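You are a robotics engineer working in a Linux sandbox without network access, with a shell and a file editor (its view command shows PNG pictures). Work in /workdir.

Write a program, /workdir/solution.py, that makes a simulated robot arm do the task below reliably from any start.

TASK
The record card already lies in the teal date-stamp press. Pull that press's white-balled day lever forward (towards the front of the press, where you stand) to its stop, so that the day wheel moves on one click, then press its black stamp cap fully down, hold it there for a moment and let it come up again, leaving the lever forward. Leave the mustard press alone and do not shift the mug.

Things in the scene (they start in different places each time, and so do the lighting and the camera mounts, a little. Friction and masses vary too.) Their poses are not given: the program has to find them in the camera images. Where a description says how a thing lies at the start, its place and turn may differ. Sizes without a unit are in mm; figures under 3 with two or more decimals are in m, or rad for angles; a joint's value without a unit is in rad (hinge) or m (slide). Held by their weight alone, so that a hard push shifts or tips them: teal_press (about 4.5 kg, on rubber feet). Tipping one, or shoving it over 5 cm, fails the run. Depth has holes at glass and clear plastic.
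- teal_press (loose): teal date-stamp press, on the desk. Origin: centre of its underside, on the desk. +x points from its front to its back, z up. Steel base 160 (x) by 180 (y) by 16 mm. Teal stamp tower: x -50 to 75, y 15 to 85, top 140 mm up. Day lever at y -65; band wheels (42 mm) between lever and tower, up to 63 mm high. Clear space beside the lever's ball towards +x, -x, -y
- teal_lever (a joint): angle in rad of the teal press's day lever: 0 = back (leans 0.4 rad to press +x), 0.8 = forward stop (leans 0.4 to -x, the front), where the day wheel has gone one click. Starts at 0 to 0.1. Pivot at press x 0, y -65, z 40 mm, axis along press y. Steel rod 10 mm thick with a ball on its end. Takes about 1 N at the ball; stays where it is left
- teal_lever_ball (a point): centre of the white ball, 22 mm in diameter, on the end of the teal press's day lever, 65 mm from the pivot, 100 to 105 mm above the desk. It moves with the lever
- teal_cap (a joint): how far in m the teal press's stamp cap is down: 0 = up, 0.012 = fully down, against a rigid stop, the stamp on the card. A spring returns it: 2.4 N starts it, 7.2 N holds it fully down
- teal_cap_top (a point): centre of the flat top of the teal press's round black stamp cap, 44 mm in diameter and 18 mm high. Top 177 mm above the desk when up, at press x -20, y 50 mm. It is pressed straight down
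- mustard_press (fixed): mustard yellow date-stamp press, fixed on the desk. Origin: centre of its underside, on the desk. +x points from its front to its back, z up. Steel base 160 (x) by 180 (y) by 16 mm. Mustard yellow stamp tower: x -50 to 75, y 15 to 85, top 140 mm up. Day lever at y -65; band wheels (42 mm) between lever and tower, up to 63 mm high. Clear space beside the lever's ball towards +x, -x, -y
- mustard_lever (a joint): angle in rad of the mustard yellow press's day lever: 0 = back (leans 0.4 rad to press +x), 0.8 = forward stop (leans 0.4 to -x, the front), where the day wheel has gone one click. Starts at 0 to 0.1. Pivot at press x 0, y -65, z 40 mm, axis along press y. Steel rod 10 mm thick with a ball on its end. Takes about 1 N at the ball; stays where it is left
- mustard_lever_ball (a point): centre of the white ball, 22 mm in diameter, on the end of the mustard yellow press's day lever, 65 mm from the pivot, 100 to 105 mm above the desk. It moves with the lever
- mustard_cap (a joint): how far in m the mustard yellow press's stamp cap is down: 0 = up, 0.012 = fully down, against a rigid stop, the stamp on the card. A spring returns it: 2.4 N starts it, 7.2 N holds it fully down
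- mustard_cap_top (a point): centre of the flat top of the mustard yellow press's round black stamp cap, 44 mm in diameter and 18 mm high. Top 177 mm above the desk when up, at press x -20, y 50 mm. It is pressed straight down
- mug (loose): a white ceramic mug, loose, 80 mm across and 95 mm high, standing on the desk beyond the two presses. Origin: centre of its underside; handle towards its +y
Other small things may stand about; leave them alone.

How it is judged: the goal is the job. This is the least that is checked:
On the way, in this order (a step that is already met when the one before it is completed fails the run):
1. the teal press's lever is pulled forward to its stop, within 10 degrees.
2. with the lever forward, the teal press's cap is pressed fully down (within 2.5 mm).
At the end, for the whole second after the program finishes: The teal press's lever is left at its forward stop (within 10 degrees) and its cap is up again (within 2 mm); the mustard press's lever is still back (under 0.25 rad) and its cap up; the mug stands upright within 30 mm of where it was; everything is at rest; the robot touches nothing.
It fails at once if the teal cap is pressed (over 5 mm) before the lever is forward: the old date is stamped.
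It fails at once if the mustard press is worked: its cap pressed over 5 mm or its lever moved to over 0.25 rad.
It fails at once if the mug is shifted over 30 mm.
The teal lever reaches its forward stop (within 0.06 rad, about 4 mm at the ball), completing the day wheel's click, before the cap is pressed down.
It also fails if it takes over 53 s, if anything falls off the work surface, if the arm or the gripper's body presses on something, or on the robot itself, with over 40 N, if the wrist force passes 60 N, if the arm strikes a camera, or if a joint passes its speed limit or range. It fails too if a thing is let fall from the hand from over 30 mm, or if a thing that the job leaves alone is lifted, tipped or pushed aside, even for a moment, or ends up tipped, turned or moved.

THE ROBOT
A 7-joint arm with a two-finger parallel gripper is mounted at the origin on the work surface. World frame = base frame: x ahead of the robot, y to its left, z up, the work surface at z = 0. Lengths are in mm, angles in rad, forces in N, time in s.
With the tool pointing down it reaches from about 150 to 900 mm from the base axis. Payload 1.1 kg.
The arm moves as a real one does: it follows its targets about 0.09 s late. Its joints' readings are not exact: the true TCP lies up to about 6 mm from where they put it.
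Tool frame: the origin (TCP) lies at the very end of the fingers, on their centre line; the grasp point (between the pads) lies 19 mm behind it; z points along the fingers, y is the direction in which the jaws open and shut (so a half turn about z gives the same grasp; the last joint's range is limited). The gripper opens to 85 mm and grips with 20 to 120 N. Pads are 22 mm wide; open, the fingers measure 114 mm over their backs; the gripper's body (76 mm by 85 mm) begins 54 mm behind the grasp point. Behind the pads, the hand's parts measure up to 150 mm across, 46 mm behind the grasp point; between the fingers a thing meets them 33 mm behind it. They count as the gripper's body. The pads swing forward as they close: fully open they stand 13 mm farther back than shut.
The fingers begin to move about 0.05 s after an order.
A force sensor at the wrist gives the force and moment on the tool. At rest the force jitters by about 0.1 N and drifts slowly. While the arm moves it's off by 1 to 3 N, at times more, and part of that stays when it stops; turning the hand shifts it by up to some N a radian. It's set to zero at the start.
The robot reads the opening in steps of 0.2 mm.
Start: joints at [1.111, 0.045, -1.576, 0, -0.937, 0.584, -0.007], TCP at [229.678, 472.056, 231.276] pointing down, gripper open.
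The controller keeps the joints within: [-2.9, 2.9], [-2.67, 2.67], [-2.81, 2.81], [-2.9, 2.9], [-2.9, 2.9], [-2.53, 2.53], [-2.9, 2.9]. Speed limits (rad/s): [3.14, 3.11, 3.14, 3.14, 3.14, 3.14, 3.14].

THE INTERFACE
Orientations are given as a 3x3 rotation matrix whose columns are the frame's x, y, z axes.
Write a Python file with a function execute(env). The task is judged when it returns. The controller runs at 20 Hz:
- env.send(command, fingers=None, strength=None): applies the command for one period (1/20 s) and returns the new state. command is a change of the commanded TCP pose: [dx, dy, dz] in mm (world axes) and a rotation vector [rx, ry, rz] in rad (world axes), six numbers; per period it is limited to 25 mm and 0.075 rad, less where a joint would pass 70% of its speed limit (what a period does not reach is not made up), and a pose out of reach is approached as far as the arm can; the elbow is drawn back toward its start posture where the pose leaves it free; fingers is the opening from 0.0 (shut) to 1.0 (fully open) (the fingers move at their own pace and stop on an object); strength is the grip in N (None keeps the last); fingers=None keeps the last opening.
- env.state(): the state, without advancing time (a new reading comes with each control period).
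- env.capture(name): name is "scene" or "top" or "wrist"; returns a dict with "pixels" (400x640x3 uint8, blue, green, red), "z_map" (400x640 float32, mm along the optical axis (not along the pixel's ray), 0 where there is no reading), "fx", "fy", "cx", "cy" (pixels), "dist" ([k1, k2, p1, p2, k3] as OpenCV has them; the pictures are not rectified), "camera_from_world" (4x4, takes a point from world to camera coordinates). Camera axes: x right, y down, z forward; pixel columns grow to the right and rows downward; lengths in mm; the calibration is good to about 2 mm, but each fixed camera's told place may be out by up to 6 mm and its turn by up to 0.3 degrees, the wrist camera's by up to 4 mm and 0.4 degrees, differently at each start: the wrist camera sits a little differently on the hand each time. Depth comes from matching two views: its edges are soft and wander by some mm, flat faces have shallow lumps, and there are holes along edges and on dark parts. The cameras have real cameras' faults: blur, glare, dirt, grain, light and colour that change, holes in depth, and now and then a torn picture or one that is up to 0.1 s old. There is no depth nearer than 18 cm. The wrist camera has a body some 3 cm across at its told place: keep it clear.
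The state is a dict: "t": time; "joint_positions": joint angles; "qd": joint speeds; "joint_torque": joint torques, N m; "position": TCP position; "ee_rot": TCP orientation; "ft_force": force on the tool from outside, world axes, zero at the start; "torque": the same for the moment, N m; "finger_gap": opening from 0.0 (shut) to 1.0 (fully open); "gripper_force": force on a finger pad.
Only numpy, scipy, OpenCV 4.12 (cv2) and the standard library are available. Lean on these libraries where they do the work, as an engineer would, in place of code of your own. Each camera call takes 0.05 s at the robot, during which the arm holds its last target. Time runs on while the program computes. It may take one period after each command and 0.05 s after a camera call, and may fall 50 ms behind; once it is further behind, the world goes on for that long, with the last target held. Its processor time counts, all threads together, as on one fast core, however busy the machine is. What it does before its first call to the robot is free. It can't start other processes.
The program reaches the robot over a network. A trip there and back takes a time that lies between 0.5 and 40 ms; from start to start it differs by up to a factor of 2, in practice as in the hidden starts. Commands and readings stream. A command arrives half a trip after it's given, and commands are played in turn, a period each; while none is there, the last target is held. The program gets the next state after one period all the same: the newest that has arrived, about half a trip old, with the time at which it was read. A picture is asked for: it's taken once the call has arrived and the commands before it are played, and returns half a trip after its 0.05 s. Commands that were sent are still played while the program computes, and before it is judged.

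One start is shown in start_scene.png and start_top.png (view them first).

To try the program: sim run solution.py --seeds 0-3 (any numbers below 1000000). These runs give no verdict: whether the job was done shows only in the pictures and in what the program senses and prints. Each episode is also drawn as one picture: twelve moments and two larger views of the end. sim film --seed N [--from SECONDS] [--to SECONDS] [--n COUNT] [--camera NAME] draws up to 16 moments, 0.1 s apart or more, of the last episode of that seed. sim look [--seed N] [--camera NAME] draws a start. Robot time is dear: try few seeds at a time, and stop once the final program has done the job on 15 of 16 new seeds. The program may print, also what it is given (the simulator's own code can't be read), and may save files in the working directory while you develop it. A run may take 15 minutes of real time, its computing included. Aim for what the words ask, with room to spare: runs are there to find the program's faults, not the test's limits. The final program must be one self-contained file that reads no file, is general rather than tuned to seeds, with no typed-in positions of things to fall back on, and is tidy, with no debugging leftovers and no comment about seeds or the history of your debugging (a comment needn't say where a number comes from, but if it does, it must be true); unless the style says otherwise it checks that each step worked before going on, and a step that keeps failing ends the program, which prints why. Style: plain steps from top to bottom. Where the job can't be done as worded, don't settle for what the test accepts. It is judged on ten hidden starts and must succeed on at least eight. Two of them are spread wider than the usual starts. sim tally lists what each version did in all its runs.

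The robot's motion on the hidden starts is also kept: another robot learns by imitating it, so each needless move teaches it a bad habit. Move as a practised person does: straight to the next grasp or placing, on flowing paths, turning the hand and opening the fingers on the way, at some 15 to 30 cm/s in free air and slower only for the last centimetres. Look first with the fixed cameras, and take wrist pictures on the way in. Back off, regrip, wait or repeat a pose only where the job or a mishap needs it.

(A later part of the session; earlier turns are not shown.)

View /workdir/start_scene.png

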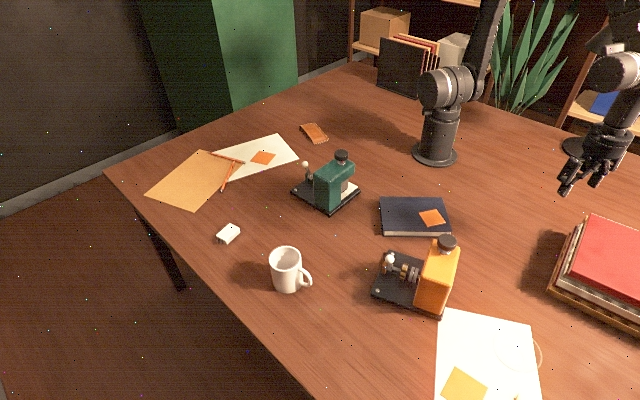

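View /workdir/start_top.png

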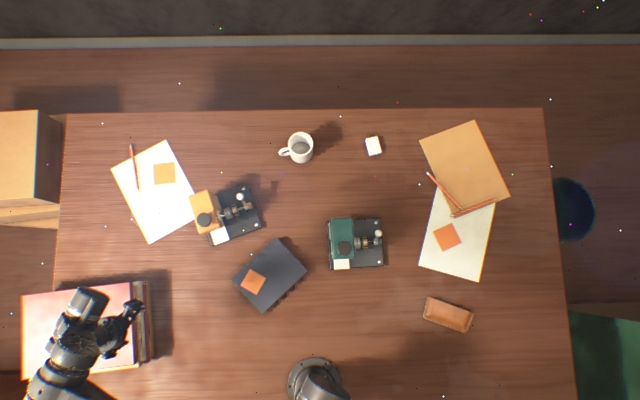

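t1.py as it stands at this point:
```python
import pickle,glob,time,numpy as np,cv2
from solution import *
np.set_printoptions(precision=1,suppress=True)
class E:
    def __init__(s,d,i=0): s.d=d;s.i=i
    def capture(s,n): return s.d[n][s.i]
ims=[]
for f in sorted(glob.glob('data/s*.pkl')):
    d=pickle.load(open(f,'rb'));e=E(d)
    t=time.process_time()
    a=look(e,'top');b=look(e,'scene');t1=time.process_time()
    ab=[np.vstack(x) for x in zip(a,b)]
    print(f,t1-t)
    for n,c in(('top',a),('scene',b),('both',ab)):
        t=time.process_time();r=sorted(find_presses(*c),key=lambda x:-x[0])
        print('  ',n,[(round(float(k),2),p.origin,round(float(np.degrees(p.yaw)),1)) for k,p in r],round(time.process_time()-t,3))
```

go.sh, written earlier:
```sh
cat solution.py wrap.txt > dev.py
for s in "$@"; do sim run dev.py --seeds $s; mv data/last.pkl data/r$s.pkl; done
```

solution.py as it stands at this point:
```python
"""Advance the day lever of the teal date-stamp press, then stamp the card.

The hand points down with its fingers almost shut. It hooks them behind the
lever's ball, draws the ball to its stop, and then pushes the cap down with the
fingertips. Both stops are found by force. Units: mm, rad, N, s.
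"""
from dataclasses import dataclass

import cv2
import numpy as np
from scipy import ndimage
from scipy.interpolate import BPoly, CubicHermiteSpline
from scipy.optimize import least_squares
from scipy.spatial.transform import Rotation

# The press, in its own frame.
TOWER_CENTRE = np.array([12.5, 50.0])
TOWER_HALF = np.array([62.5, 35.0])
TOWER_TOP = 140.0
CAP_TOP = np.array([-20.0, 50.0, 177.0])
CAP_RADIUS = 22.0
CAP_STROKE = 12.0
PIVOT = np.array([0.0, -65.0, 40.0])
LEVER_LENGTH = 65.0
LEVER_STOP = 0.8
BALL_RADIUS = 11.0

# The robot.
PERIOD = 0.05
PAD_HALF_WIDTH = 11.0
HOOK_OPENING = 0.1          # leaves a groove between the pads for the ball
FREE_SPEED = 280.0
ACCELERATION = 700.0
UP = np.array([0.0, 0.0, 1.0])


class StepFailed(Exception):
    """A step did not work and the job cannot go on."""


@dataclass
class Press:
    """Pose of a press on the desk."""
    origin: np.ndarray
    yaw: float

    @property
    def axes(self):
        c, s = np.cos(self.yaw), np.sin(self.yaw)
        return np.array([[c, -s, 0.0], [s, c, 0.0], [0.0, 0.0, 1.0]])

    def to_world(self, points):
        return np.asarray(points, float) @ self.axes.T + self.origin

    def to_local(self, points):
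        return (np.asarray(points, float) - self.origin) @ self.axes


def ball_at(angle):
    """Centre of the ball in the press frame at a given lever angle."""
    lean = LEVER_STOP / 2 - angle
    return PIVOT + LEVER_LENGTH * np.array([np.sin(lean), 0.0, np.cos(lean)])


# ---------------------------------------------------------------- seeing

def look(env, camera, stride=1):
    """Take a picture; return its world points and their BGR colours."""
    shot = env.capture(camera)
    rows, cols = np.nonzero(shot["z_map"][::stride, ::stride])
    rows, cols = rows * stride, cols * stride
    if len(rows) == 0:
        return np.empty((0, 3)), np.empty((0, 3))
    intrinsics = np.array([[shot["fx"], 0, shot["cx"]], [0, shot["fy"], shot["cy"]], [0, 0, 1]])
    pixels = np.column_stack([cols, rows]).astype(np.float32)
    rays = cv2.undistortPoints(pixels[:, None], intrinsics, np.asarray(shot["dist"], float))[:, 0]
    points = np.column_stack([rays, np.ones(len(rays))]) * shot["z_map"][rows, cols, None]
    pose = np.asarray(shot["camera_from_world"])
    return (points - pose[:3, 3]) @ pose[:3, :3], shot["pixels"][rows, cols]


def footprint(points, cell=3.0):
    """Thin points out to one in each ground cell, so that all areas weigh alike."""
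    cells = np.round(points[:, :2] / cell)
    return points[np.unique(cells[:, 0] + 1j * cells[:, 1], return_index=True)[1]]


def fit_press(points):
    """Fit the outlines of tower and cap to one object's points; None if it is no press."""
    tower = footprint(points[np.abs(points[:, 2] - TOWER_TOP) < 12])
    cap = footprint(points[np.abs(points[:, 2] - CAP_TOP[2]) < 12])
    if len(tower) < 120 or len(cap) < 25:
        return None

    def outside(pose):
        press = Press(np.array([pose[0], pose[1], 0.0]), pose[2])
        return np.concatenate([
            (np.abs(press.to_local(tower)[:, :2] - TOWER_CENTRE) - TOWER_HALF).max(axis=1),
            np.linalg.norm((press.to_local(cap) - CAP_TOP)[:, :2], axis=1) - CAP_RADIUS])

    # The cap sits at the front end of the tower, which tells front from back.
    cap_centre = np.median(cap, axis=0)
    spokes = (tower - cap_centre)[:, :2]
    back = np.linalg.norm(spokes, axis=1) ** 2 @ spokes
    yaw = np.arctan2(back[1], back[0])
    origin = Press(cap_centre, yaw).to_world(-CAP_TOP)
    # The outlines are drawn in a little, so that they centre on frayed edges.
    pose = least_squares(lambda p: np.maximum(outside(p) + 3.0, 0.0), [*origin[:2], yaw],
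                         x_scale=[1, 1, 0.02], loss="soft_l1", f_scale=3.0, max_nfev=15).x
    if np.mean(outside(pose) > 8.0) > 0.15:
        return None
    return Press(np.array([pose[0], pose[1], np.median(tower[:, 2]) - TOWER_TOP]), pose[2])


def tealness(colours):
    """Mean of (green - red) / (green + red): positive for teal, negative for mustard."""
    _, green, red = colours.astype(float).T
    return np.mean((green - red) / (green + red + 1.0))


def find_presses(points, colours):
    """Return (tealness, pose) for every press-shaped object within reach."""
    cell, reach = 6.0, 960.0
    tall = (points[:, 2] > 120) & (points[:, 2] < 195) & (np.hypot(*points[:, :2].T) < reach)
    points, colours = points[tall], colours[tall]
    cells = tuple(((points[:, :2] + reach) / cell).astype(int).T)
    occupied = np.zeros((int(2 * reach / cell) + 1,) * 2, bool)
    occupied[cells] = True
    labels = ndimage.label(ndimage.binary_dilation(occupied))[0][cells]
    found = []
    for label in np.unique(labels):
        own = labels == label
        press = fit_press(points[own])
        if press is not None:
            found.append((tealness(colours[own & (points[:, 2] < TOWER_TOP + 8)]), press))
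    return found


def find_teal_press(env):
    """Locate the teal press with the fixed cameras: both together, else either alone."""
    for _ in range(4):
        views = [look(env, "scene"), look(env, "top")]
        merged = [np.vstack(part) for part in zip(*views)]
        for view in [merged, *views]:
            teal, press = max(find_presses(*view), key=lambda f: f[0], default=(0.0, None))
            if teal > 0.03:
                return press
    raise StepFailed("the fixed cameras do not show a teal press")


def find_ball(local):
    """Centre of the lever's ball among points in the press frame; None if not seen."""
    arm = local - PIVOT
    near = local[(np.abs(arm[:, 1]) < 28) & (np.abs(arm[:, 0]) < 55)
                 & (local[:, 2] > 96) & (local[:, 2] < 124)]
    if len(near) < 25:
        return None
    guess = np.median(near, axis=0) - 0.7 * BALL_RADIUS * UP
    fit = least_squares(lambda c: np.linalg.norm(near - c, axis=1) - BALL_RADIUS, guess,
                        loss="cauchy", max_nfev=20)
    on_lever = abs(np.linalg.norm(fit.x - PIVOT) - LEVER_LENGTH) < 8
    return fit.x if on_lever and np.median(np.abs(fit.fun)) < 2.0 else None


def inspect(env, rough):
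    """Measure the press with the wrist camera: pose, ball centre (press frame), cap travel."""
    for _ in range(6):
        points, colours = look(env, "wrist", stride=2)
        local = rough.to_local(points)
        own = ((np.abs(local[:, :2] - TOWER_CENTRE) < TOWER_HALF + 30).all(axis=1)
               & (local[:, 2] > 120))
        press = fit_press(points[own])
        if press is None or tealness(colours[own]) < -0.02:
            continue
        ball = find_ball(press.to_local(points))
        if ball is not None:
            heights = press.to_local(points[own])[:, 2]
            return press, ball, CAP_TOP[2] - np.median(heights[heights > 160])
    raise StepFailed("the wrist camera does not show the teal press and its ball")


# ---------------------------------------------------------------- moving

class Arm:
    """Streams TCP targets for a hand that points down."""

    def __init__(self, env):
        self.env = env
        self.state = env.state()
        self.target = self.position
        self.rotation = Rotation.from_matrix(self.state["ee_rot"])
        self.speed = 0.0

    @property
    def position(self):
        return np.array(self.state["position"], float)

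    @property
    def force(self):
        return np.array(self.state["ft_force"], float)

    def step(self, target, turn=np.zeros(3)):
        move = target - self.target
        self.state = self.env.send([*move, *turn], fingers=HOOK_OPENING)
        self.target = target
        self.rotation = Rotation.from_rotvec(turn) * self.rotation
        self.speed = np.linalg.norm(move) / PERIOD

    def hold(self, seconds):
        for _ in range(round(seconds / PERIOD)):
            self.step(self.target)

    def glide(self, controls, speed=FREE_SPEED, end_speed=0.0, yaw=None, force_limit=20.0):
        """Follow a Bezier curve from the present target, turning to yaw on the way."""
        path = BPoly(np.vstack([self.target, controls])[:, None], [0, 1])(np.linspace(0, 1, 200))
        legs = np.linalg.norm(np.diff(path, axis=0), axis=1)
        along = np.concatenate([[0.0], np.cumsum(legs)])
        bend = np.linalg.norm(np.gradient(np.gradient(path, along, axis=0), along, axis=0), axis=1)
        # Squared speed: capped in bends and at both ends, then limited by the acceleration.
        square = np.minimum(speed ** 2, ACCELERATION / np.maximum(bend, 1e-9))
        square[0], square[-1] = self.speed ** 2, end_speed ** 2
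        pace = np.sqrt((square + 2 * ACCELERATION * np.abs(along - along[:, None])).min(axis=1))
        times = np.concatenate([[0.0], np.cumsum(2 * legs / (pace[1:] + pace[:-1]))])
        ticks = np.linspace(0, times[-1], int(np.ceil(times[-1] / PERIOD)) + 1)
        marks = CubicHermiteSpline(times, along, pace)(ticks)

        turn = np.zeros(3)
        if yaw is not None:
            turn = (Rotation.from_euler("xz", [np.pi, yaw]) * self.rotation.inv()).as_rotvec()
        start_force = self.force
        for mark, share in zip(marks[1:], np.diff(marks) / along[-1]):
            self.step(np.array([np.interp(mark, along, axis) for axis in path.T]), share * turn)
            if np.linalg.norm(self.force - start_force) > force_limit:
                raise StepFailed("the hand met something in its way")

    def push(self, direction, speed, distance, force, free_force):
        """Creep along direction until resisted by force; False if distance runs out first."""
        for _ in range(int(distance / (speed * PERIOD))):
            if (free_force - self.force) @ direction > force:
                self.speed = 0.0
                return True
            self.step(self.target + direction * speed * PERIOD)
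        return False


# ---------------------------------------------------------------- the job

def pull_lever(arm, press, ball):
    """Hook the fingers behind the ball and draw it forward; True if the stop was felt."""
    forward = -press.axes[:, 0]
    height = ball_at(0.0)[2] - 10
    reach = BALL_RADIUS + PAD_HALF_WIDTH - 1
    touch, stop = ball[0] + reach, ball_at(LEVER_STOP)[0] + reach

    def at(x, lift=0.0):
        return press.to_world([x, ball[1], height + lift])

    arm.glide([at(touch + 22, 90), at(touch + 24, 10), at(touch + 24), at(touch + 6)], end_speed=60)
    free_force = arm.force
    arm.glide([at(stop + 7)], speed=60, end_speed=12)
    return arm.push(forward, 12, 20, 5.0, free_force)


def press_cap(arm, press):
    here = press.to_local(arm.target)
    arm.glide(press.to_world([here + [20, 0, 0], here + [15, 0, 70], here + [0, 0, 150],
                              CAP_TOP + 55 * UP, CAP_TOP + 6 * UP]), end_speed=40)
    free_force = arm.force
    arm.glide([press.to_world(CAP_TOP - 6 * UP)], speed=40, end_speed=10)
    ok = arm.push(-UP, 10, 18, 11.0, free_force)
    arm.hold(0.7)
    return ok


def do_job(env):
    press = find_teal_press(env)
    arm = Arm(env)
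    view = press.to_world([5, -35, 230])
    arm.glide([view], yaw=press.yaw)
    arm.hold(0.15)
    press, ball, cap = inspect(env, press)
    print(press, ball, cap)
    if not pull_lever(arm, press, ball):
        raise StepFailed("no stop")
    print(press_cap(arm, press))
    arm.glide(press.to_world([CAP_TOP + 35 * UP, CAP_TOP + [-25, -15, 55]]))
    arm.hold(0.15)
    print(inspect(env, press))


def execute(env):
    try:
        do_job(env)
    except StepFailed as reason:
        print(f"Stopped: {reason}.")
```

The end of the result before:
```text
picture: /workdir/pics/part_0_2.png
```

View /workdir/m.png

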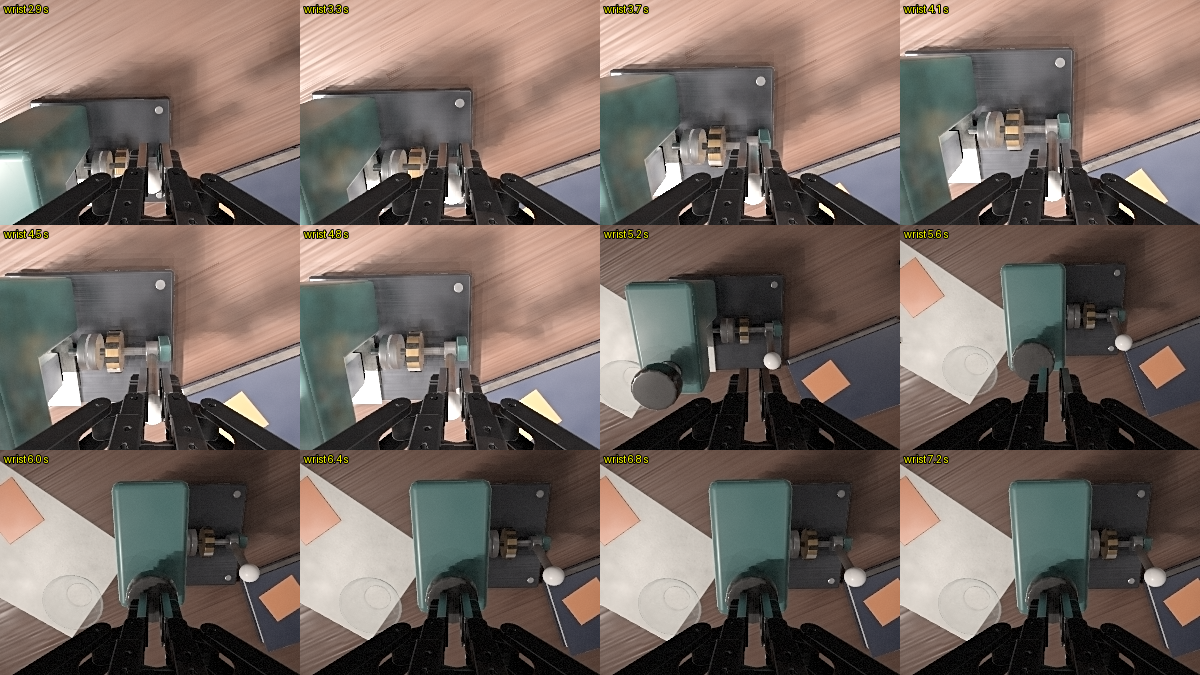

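```bash
cd /workdir; python3 - <<'E'
s=open('solution.py').read()
def rep(a,b):
    global s
    assert s.count(a)==1,a
    s=s.replace(a,b)
def between(a,b,new):
    global s
    i=s.index(a);j=s.index(b,i) if b else len(s)
    s=s[:i]+new+s[j:]
rep('''ACCELERATION = 700.0
UP = np.array([0.0, 0.0, 1.0])
''','''ACCELERATION = 700.0
TURN_RATE = 1.2
BUMP_FORCE = 20.0
UP = np.array([0.0, 0.0, 1.0])

# The job. The views are TCP places in the press frame from which the wrist
# camera sees tower, cap and ball.
LEVER_VIEW = np.array([0.0, -35.0, 230.0])
CAP_VIEW = np.array([-40.0, 40.0, 230.0])
CREEP_SPEED = 14.0
LEVER_FORCE = 4.5
CAP_FORCE = 12.0
STOP_TOLERANCE = 9.0        # how far a stop may lie from where the camera puts it
STAMP_TIME = 0.7
TRIES = 3
''')
between('def fit_press','    def outside','''def fit_press(points, guess=None):
    """Fit the outlines of tower and cap to one object's points; None if it is no press."""
    tower = footprint(points[np.abs(points[:, 2] - TOWER_TOP) < 14])
    cap = footprint(points[np.abs(points[:, 2] - CAP_TOP[2]) < 14])
    if len(tower) < 120 or (guess is None and len(cap) < 25):
        return None
    if guess is None:
        # The cap sits at the front end of the tower, which tells front from back.
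        cap_centre = np.median(cap, axis=0)
        spokes = (tower - cap_centre)[:, :2]
        back = np.linalg.norm(spokes, axis=1) ** 2 @ spokes
        yaw = np.arctan2(back[1], back[0])
        guess = Press(Press(cap_centre, yaw).to_world(-CAP_TOP), yaw)

''')
between('''    # The cap sits at the front end of the tower, which tells front from back.
    cap_centre''','    if np.mean(outside','''    # The outlines are drawn in a little, so that they centre on frayed edges.
    pose = least_squares(lambda p: np.maximum(outside(p) + 3.0, 0.0),
                         [*guess.origin[:2], guess.yaw],
                         x_scale=[1, 1, 0.02], loss="soft_l1", f_scale=3.0, max_nfev=20).x
''')
between('def tealness','def find_presses','''def tealness(colours):
    """Mean excess of blue-green over red: positive for teal, negative for mustard."""
    blue, green, red = colours.astype(float).T
    cyan = (blue + 3 * green) / 4
    return np.mean((cyan - red) / (cyan + red + 1.0))


''')
between('def find_ball','# ---------------------------------------------------------------- moving','''def find_ball(local):
    """Centre of the lever's ball among points in the press frame; None if not seen."""
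    x, y, z = (local - ball_at(LEVER_STOP / 2)).T
    near = local[(np.abs(x) < 55) & (np.abs(y) < 28) & (z > -6) & (z < 19)]
    if len(near) < 25:
        return None
    guess = np.median(near, axis=0) - 0.7 * BALL_RADIUS * UP
    fit = least_squares(lambda c: np.linalg.norm(near - c, axis=1) - BALL_RADIUS, guess,
                        loss="cauchy", max_nfev=20)
    on_lever = abs(np.linalg.norm(fit.x - PIVOT) - LEVER_LENGTH) < 8
    return fit.x if on_lever and np.median(np.abs(fit.fun)) < 2.0 else None


def inspect(env, rough):
    """Measure the press with the wrist camera.

    Returns its pose, the ball's centre in the press frame and how far the cap
    is down. The last two are None where the depth has a hole.
    """
    seen = None
    for _ in range(TRIES):
        points, _ = look(env, "wrist", stride=2)
        offsets = np.abs(rough.to_local(points)[:, :2] - TOWER_CENTRE)
        tower = points[(offsets < TOWER_HALF + 30).all(axis=1)]
        press = fit_press(tower, rough)
        if press is None:
            continue
        ball = find_ball(press.to_local(points))
        drops = CAP_TOP[2] - press.to_local(tower)[:, 2]
        drops = drops[np.abs(drops) < CAP_STROKE + 5]
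        seen = press, ball, np.median(drops) if len(drops) > 200 else None
        if ball is not None and abs(ball[1] - PIVOT[1]) < 5:
            break
    if seen is None:
        raise StepFailed("the wrist camera does not show the teal press")
    return seen


''')
rep('''yaw=None, force_limit=20.0):''','yaw=None):')
rep('''        turn = np.zeros(3)
        if yaw is not None:
            turn = (Rotation.from_euler("xz", [np.pi, yaw]) * self.rotation.inv()).as_rotvec()
''','')
rep('''        # Squared speed''','''        turn = np.zeros(3)
        if yaw is not None:
            turn = (Rotation.from_euler("xz", [np.pi, yaw]) * self.rotation.inv()).as_rotvec()
            speed = min(speed, TURN_RATE * along[-1] / max(np.linalg.norm(turn), 1e-9))

        # Squared speed''')
between('            if np.linalg.norm(self.force - start_force)',None,'''            if np.linalg.norm(self.force - start_force) > BUMP_FORCE:
                self.step(self.position)
                raise StepFailed("the hand met something in its way")

    def push_to_stop(self, direction, stop, force, free_force):
        """Creep along direction until the hand stalls against force.

        free_force is the sensor's reading with nothing touched. Returns whether
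        the hand came to a stand near the point stop.
        """
        travel = []
        while (self.target - stop) @ direction < STOP_TOLERANCE + 6:
            self.step(self.target + direction * CREEP_SPEED * PERIOD)
            travel.append((self.position - stop) @ direction)
            stalled = len(travel) > 2 and travel[-1] - travel[-3] < CREEP_SPEED * PERIOD
            resistance = (free_force - self.force) @ direction
            if resistance > (force if stalled else 2 * force):
                self.speed = 0.0
                return abs(travel[-1]) < STOP_TOLERANCE
        self.speed = 0.0
        return False


# ---------------------------------------------------------------- the job

def view_press(arm, press, controls, yaw=None):
    """Glide along controls (press frame), let the arm catch up, and inspect the press."""
    arm.glide(press.to_world(controls), yaw=yaw)
    arm.hold(0.15)
    return inspect(arm.env, press)


def pull_lever(arm, press, ball):
    """Hook the fingers behind the ball and draw it forward; True if the stop was felt."""
    if ball is None:
        ball = ball_at(0.0)
    height = ball_at(0.0)[2] - 10
    standoff = BALL_RADIUS + PAD_HALF_WIDTH - 1     # the ball sinks a little into the groove
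    touch, stop = ball[0] + standoff, ball_at(LEVER_STOP)[0] + standoff

    def at(x, lift=0.0):
        return press.to_world([x, ball[1], height + lift])

    start = max(touch + 6, stop + STOP_TOLERANCE + 5)
    arm.glide([at(start + 16, 90), at(start + 15, 10), at(start + 15), at(start)], end_speed=70)
    free_force = arm.force
    arm.glide([at(stop + STOP_TOLERANCE - 2)], speed=70, end_speed=CREEP_SPEED)
    return arm.push_to_stop(-press.axes[:, 0], at(stop), LEVER_FORCE, free_force)


def off_the_ball(arm, press):
    """Curve controls (press frame) that ease off the ball before rising, so as not to drag it."""
    here = press.to_local(arm.target)
    return [here + [22, 0, 0], here + [15, 0, 70], here + [0, 10, 125]]


def press_cap(arm, press, via):
    """Arc over to the cap and push it down; True if its stop was felt."""
    arm.glide(press.to_world([*via, CAP_TOP + 45 * UP, CAP_TOP + 8 * UP]), end_speed=40)
    free_force = arm.force
    arm.glide([press.to_world(CAP_TOP - 4 * UP)], speed=40, end_speed=CREEP_SPEED)
    return arm.push_to_stop(-UP, press.to_world(CAP_TOP - CAP_STROKE * UP), CAP_FORCE, free_force)


def do_job(env):
    # 1. Find the teal press, go over its lever and measure it from close by.
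    press = find_teal_press(env)
    arm = Arm(env)
    press, ball, _ = view_press(arm, press, [LEVER_VIEW], yaw=press.yaw)

    # 2. Pull the lever to its stop.
    for _ in range(TRIES):
        if pull_lever(arm, press, ball):
            break
        print("The lever's stop was not felt; looking again.")
        press, ball, _ = view_press(arm, press, [*off_the_ball(arm, press), LEVER_VIEW])
    else:
        raise StepFailed("the lever did not reach its stop, so the card was not stamped")

    # 3. Press the cap fully down and hold it there.
    via = off_the_ball(arm, press)
    off_the_cap = [CAP_TOP + 35 * UP, CAP_VIEW]
    for _ in range(TRIES):
        if press_cap(arm, press, via):
            break
        print("The cap's stop was not felt; looking again.")
        press, _, _ = view_press(arm, press, off_the_cap)
        via = []
    else:
        raise StepFailed("the cap did not go fully down")
    arm.hold(STAMP_TIME)

    # 4. Let the cap come up, and check how the press is left.
    _, ball, cap_drop = view_press(arm, press, off_the_cap)
    if ball is None or cap_drop is None:
        raise StepFailed("both stops were felt, but the last picture lacks the ball or the cap")
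    angle = LEVER_STOP / 2 - np.arctan2(ball[0] - PIVOT[0], ball[2] - PIVOT[2])
    outcome = f"lever at {angle:.2f} rad, cap {cap_drop:.1f} mm down"
    if angle < LEVER_STOP - 0.12 or cap_drop > 2.0:
        raise StepFailed(f"the press is not left as it should be: {outcome}")
    print(f"Stamped: {outcome}.")


def execute(env):
    try:
        do_job(env)
    except StepFailed as reason:
        print(f"Stopped: {reason}.")
''')
open('solution.py','w').write(s)
E
cat >> wrap.txt <<'E'

_p=Arm.push_to_stop
def _pp(s,d,stop,f,ff):
    r=_p(s,d,stop,f,ff);print(f"t={s.state['t']:.1f} ok={r} past={(s.position-stop)@d:.1f} F={(ff-s.force)@d:.1f} raw={-s.force@d:.1f}");return r
Arm.push_to_stop=_pp
_i=inspect
def inspect(env,rough):
    r=_i(env,rough);print('pose',r[0].origin.round(1),round(np.degrees(r[0].yaw),1),'moved',(r[0].origin-rough.origin).round(1),round(np.degrees(r[0].yaw-rough.yaw),1),'ball',None if r[1] is None else r[1].round(1));return r
E
OMP_NUM_THREADS=1 python3 t1.py | grep -v data; bash go.sh 11 9 6
```

```text
   top [(0.13, array([492.1, 104.9,  -0.5]), -2.5), (-0.18, array([ 556.1, -259.8,   -4.1]), 17.6)] 0.014
   scene [(0.14, array([496.5, 111.4,  -1.3]), 0.4), (-0.22, array([ 560.8, -252.6,   -1.7]), 21.0)] 0.025
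   both [(0.13, array([496.1, 108.3,  -0.9]), 0.5), (-0.2, array([ 560.7, -255. ,   -3.8]), 21.4)] 0.034
   top [(0.03, array([573.8, 236.7,  -0.9]), -33.7), (-0.08, array([ 529.4, -249.8,    1. ]), -42.7)] 0.012
   scene [(0.1, array([589.2, 233.8,  -2. ]), -23.9), (-0.25, array([ 539.6, -253.4,   -1.3]), -38.9)] 0.026
   both [(0.09, array([585.6, 234.3,  -1.9]), -24.4), (-0.19, array([ 534.5, -250.6,   -0.6]), -38.8)] 0.035
   top [(0.12, array([550. , 275.6,   0.1]), -25.5), (-0.27, array([ 538.7, -123.3,   -2. ]), -33.1)] 0.011
   scene [(0.13, array([542.8, 280.7,  -4.2]), -26.6), (-0.2, array([ 532. , -118.6,   -6.4]), -31.9)] 0.027
   both [(0.13, array([546.9, 277.8,  -2.3]), -25.9), (-0.23, array([ 535.9, -121.3,   -3.7]), -32.9)] 0.028
   top [(0.12, array([ 483. , -135.4,   -1.7]), -12.6), (-0.17, array([530.7, 266.4,  -1. ]), -17.5)] 0.012
   scene [(0.11, array([ 482.1, -127.9,   -4.1]), -12.7), (-0.22, array([530.5, 270.6,  -4.1]), -16.8)] 0.03
   both [(0.11, array([ 486.6, -131.9,   -2.6]), -9.0), (-0.21, array([531.4, 268.6,  -3. ]), -16.0)] 0.037
   top [(0.18, array([ 584.9, -109.8,   -3.8]), -16.5), (-0.14, array([543.6, 143.8,  -2.6]), -33.6)] 0.013
   scene [(0.16, array([ 584.9, -111.5,    0.9]), -18.4), (-0.2, array([547.4, 141.8,   0.1]), -34.0)] 0.026
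   both [(0.17, array([ 584.2, -111.2,   -1.3]), -18.5), (-0.18, array([546.2, 142.4,  -1.7]), -34.1)] 0.036
   top [(0.14, array([514.3, 194.2,  -2.5]), -14.6), (-0.23, array([559.4, -89.3,  -3.7]), 1.0)] 0.012
   scene [(0.09, array([524.7, 200.8,   3.3]), -11.9), (-0.29, array([566.6, -82.5,   3. ]), -0.7)] 0.026
   both [(0.1, array([523.7, 197.4,  -0.4]), -10.1), (-0.27, array([562.8, -84.1,  -2.4]), -0.6)] 0.029
   top [(0.13, array([570.3, -55. ,  -4.9]), -1.7), (-0.05, array([540.8, 198.7,  -2.9]), 16.0)] 0.013
   scene [(0.12, array([561.6, -50.5,  -5.1]), 2.5), (-0.25, array([531.5, 202.1,  -4.6]), 18.0)] 0.036
   both [(0.12, array([566.9, -52.1,  -5. ]), 2.4), (-0.18, array([537.4, 200.8,  -3.9]), 17.2)] 0.034
seed 11: ran (9.65 s)
  peaks (forces smoothed over 0.04 s; joint_speed as a share of its limit): {'wrist_N': 18.42, 'joint_speed': 0.17}
  printed:
    pose [583.5 236.6   2. ] -25.7 moved [-3.2  1.9  4. ] -1.2 ball [ 23.  -63.5 102.2]
    t=4.5 ok=True past=-3.3 F=5.4 raw=6.7
    t=6.8 ok=True past=-2.2 F=14.9 raw=14.2
    pose [584.2 237.5   2.9] -25.2 moved [0.7 0.9 0.9] 0.5 ball [-26.3 -65.6 101.3]
    Stamped: lever at 0.81 rad, cap -0.3 mm down.
seed 11 drawn, picture: /workdir/pics/film_9_11.png
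1 run
seed 9: ran (10.46 s, 0.05 s of it while the program computed)
  peaks (forces smoothed over 0.04 s; joint_speed as a share of its limit): {'wrist_N': 20.81, 'joint_speed': 0.2}
  printed:
    pose [564.2 -56.1   4.3] 2.6 moved [-4.3 -3.2  9.7] -2.3 ball [ 19.3 -63.5 102.4]
    t=5.6 ok=True past=0.4 F=5.8 raw=6.2
    t=8.0 ok=True past=1.0 F=16.7 raw=15.5
    Stopped: the hand met something in its way.
seed 9 drawn, picture: /workdir/pics/film_10_9.png
1 run
seed 6: ran (9.9 s, 0.05 s of it while the program computed)
  peaks (forces smoothed over 0.04 s; joint_speed as a share of its limit): {'wrist_N': 19.76, 'joint_speed': 0.18}
  printed:
    pose [517.2 196.3   6.8] -10.5 moved [-7.2 -1.8  4.3] 0.0 ball [ 22.4 -63.3 100.7]
    t=4.8 ok=True past=1.4 F=5.6 raw=6.4
    t=7.4 ok=True past=3.3 F=15.2 raw=15.3
    Stopped: the hand met something in its way.
seed 6 drawn, picture: /workdir/pics/film_11_6.png
1 run
```

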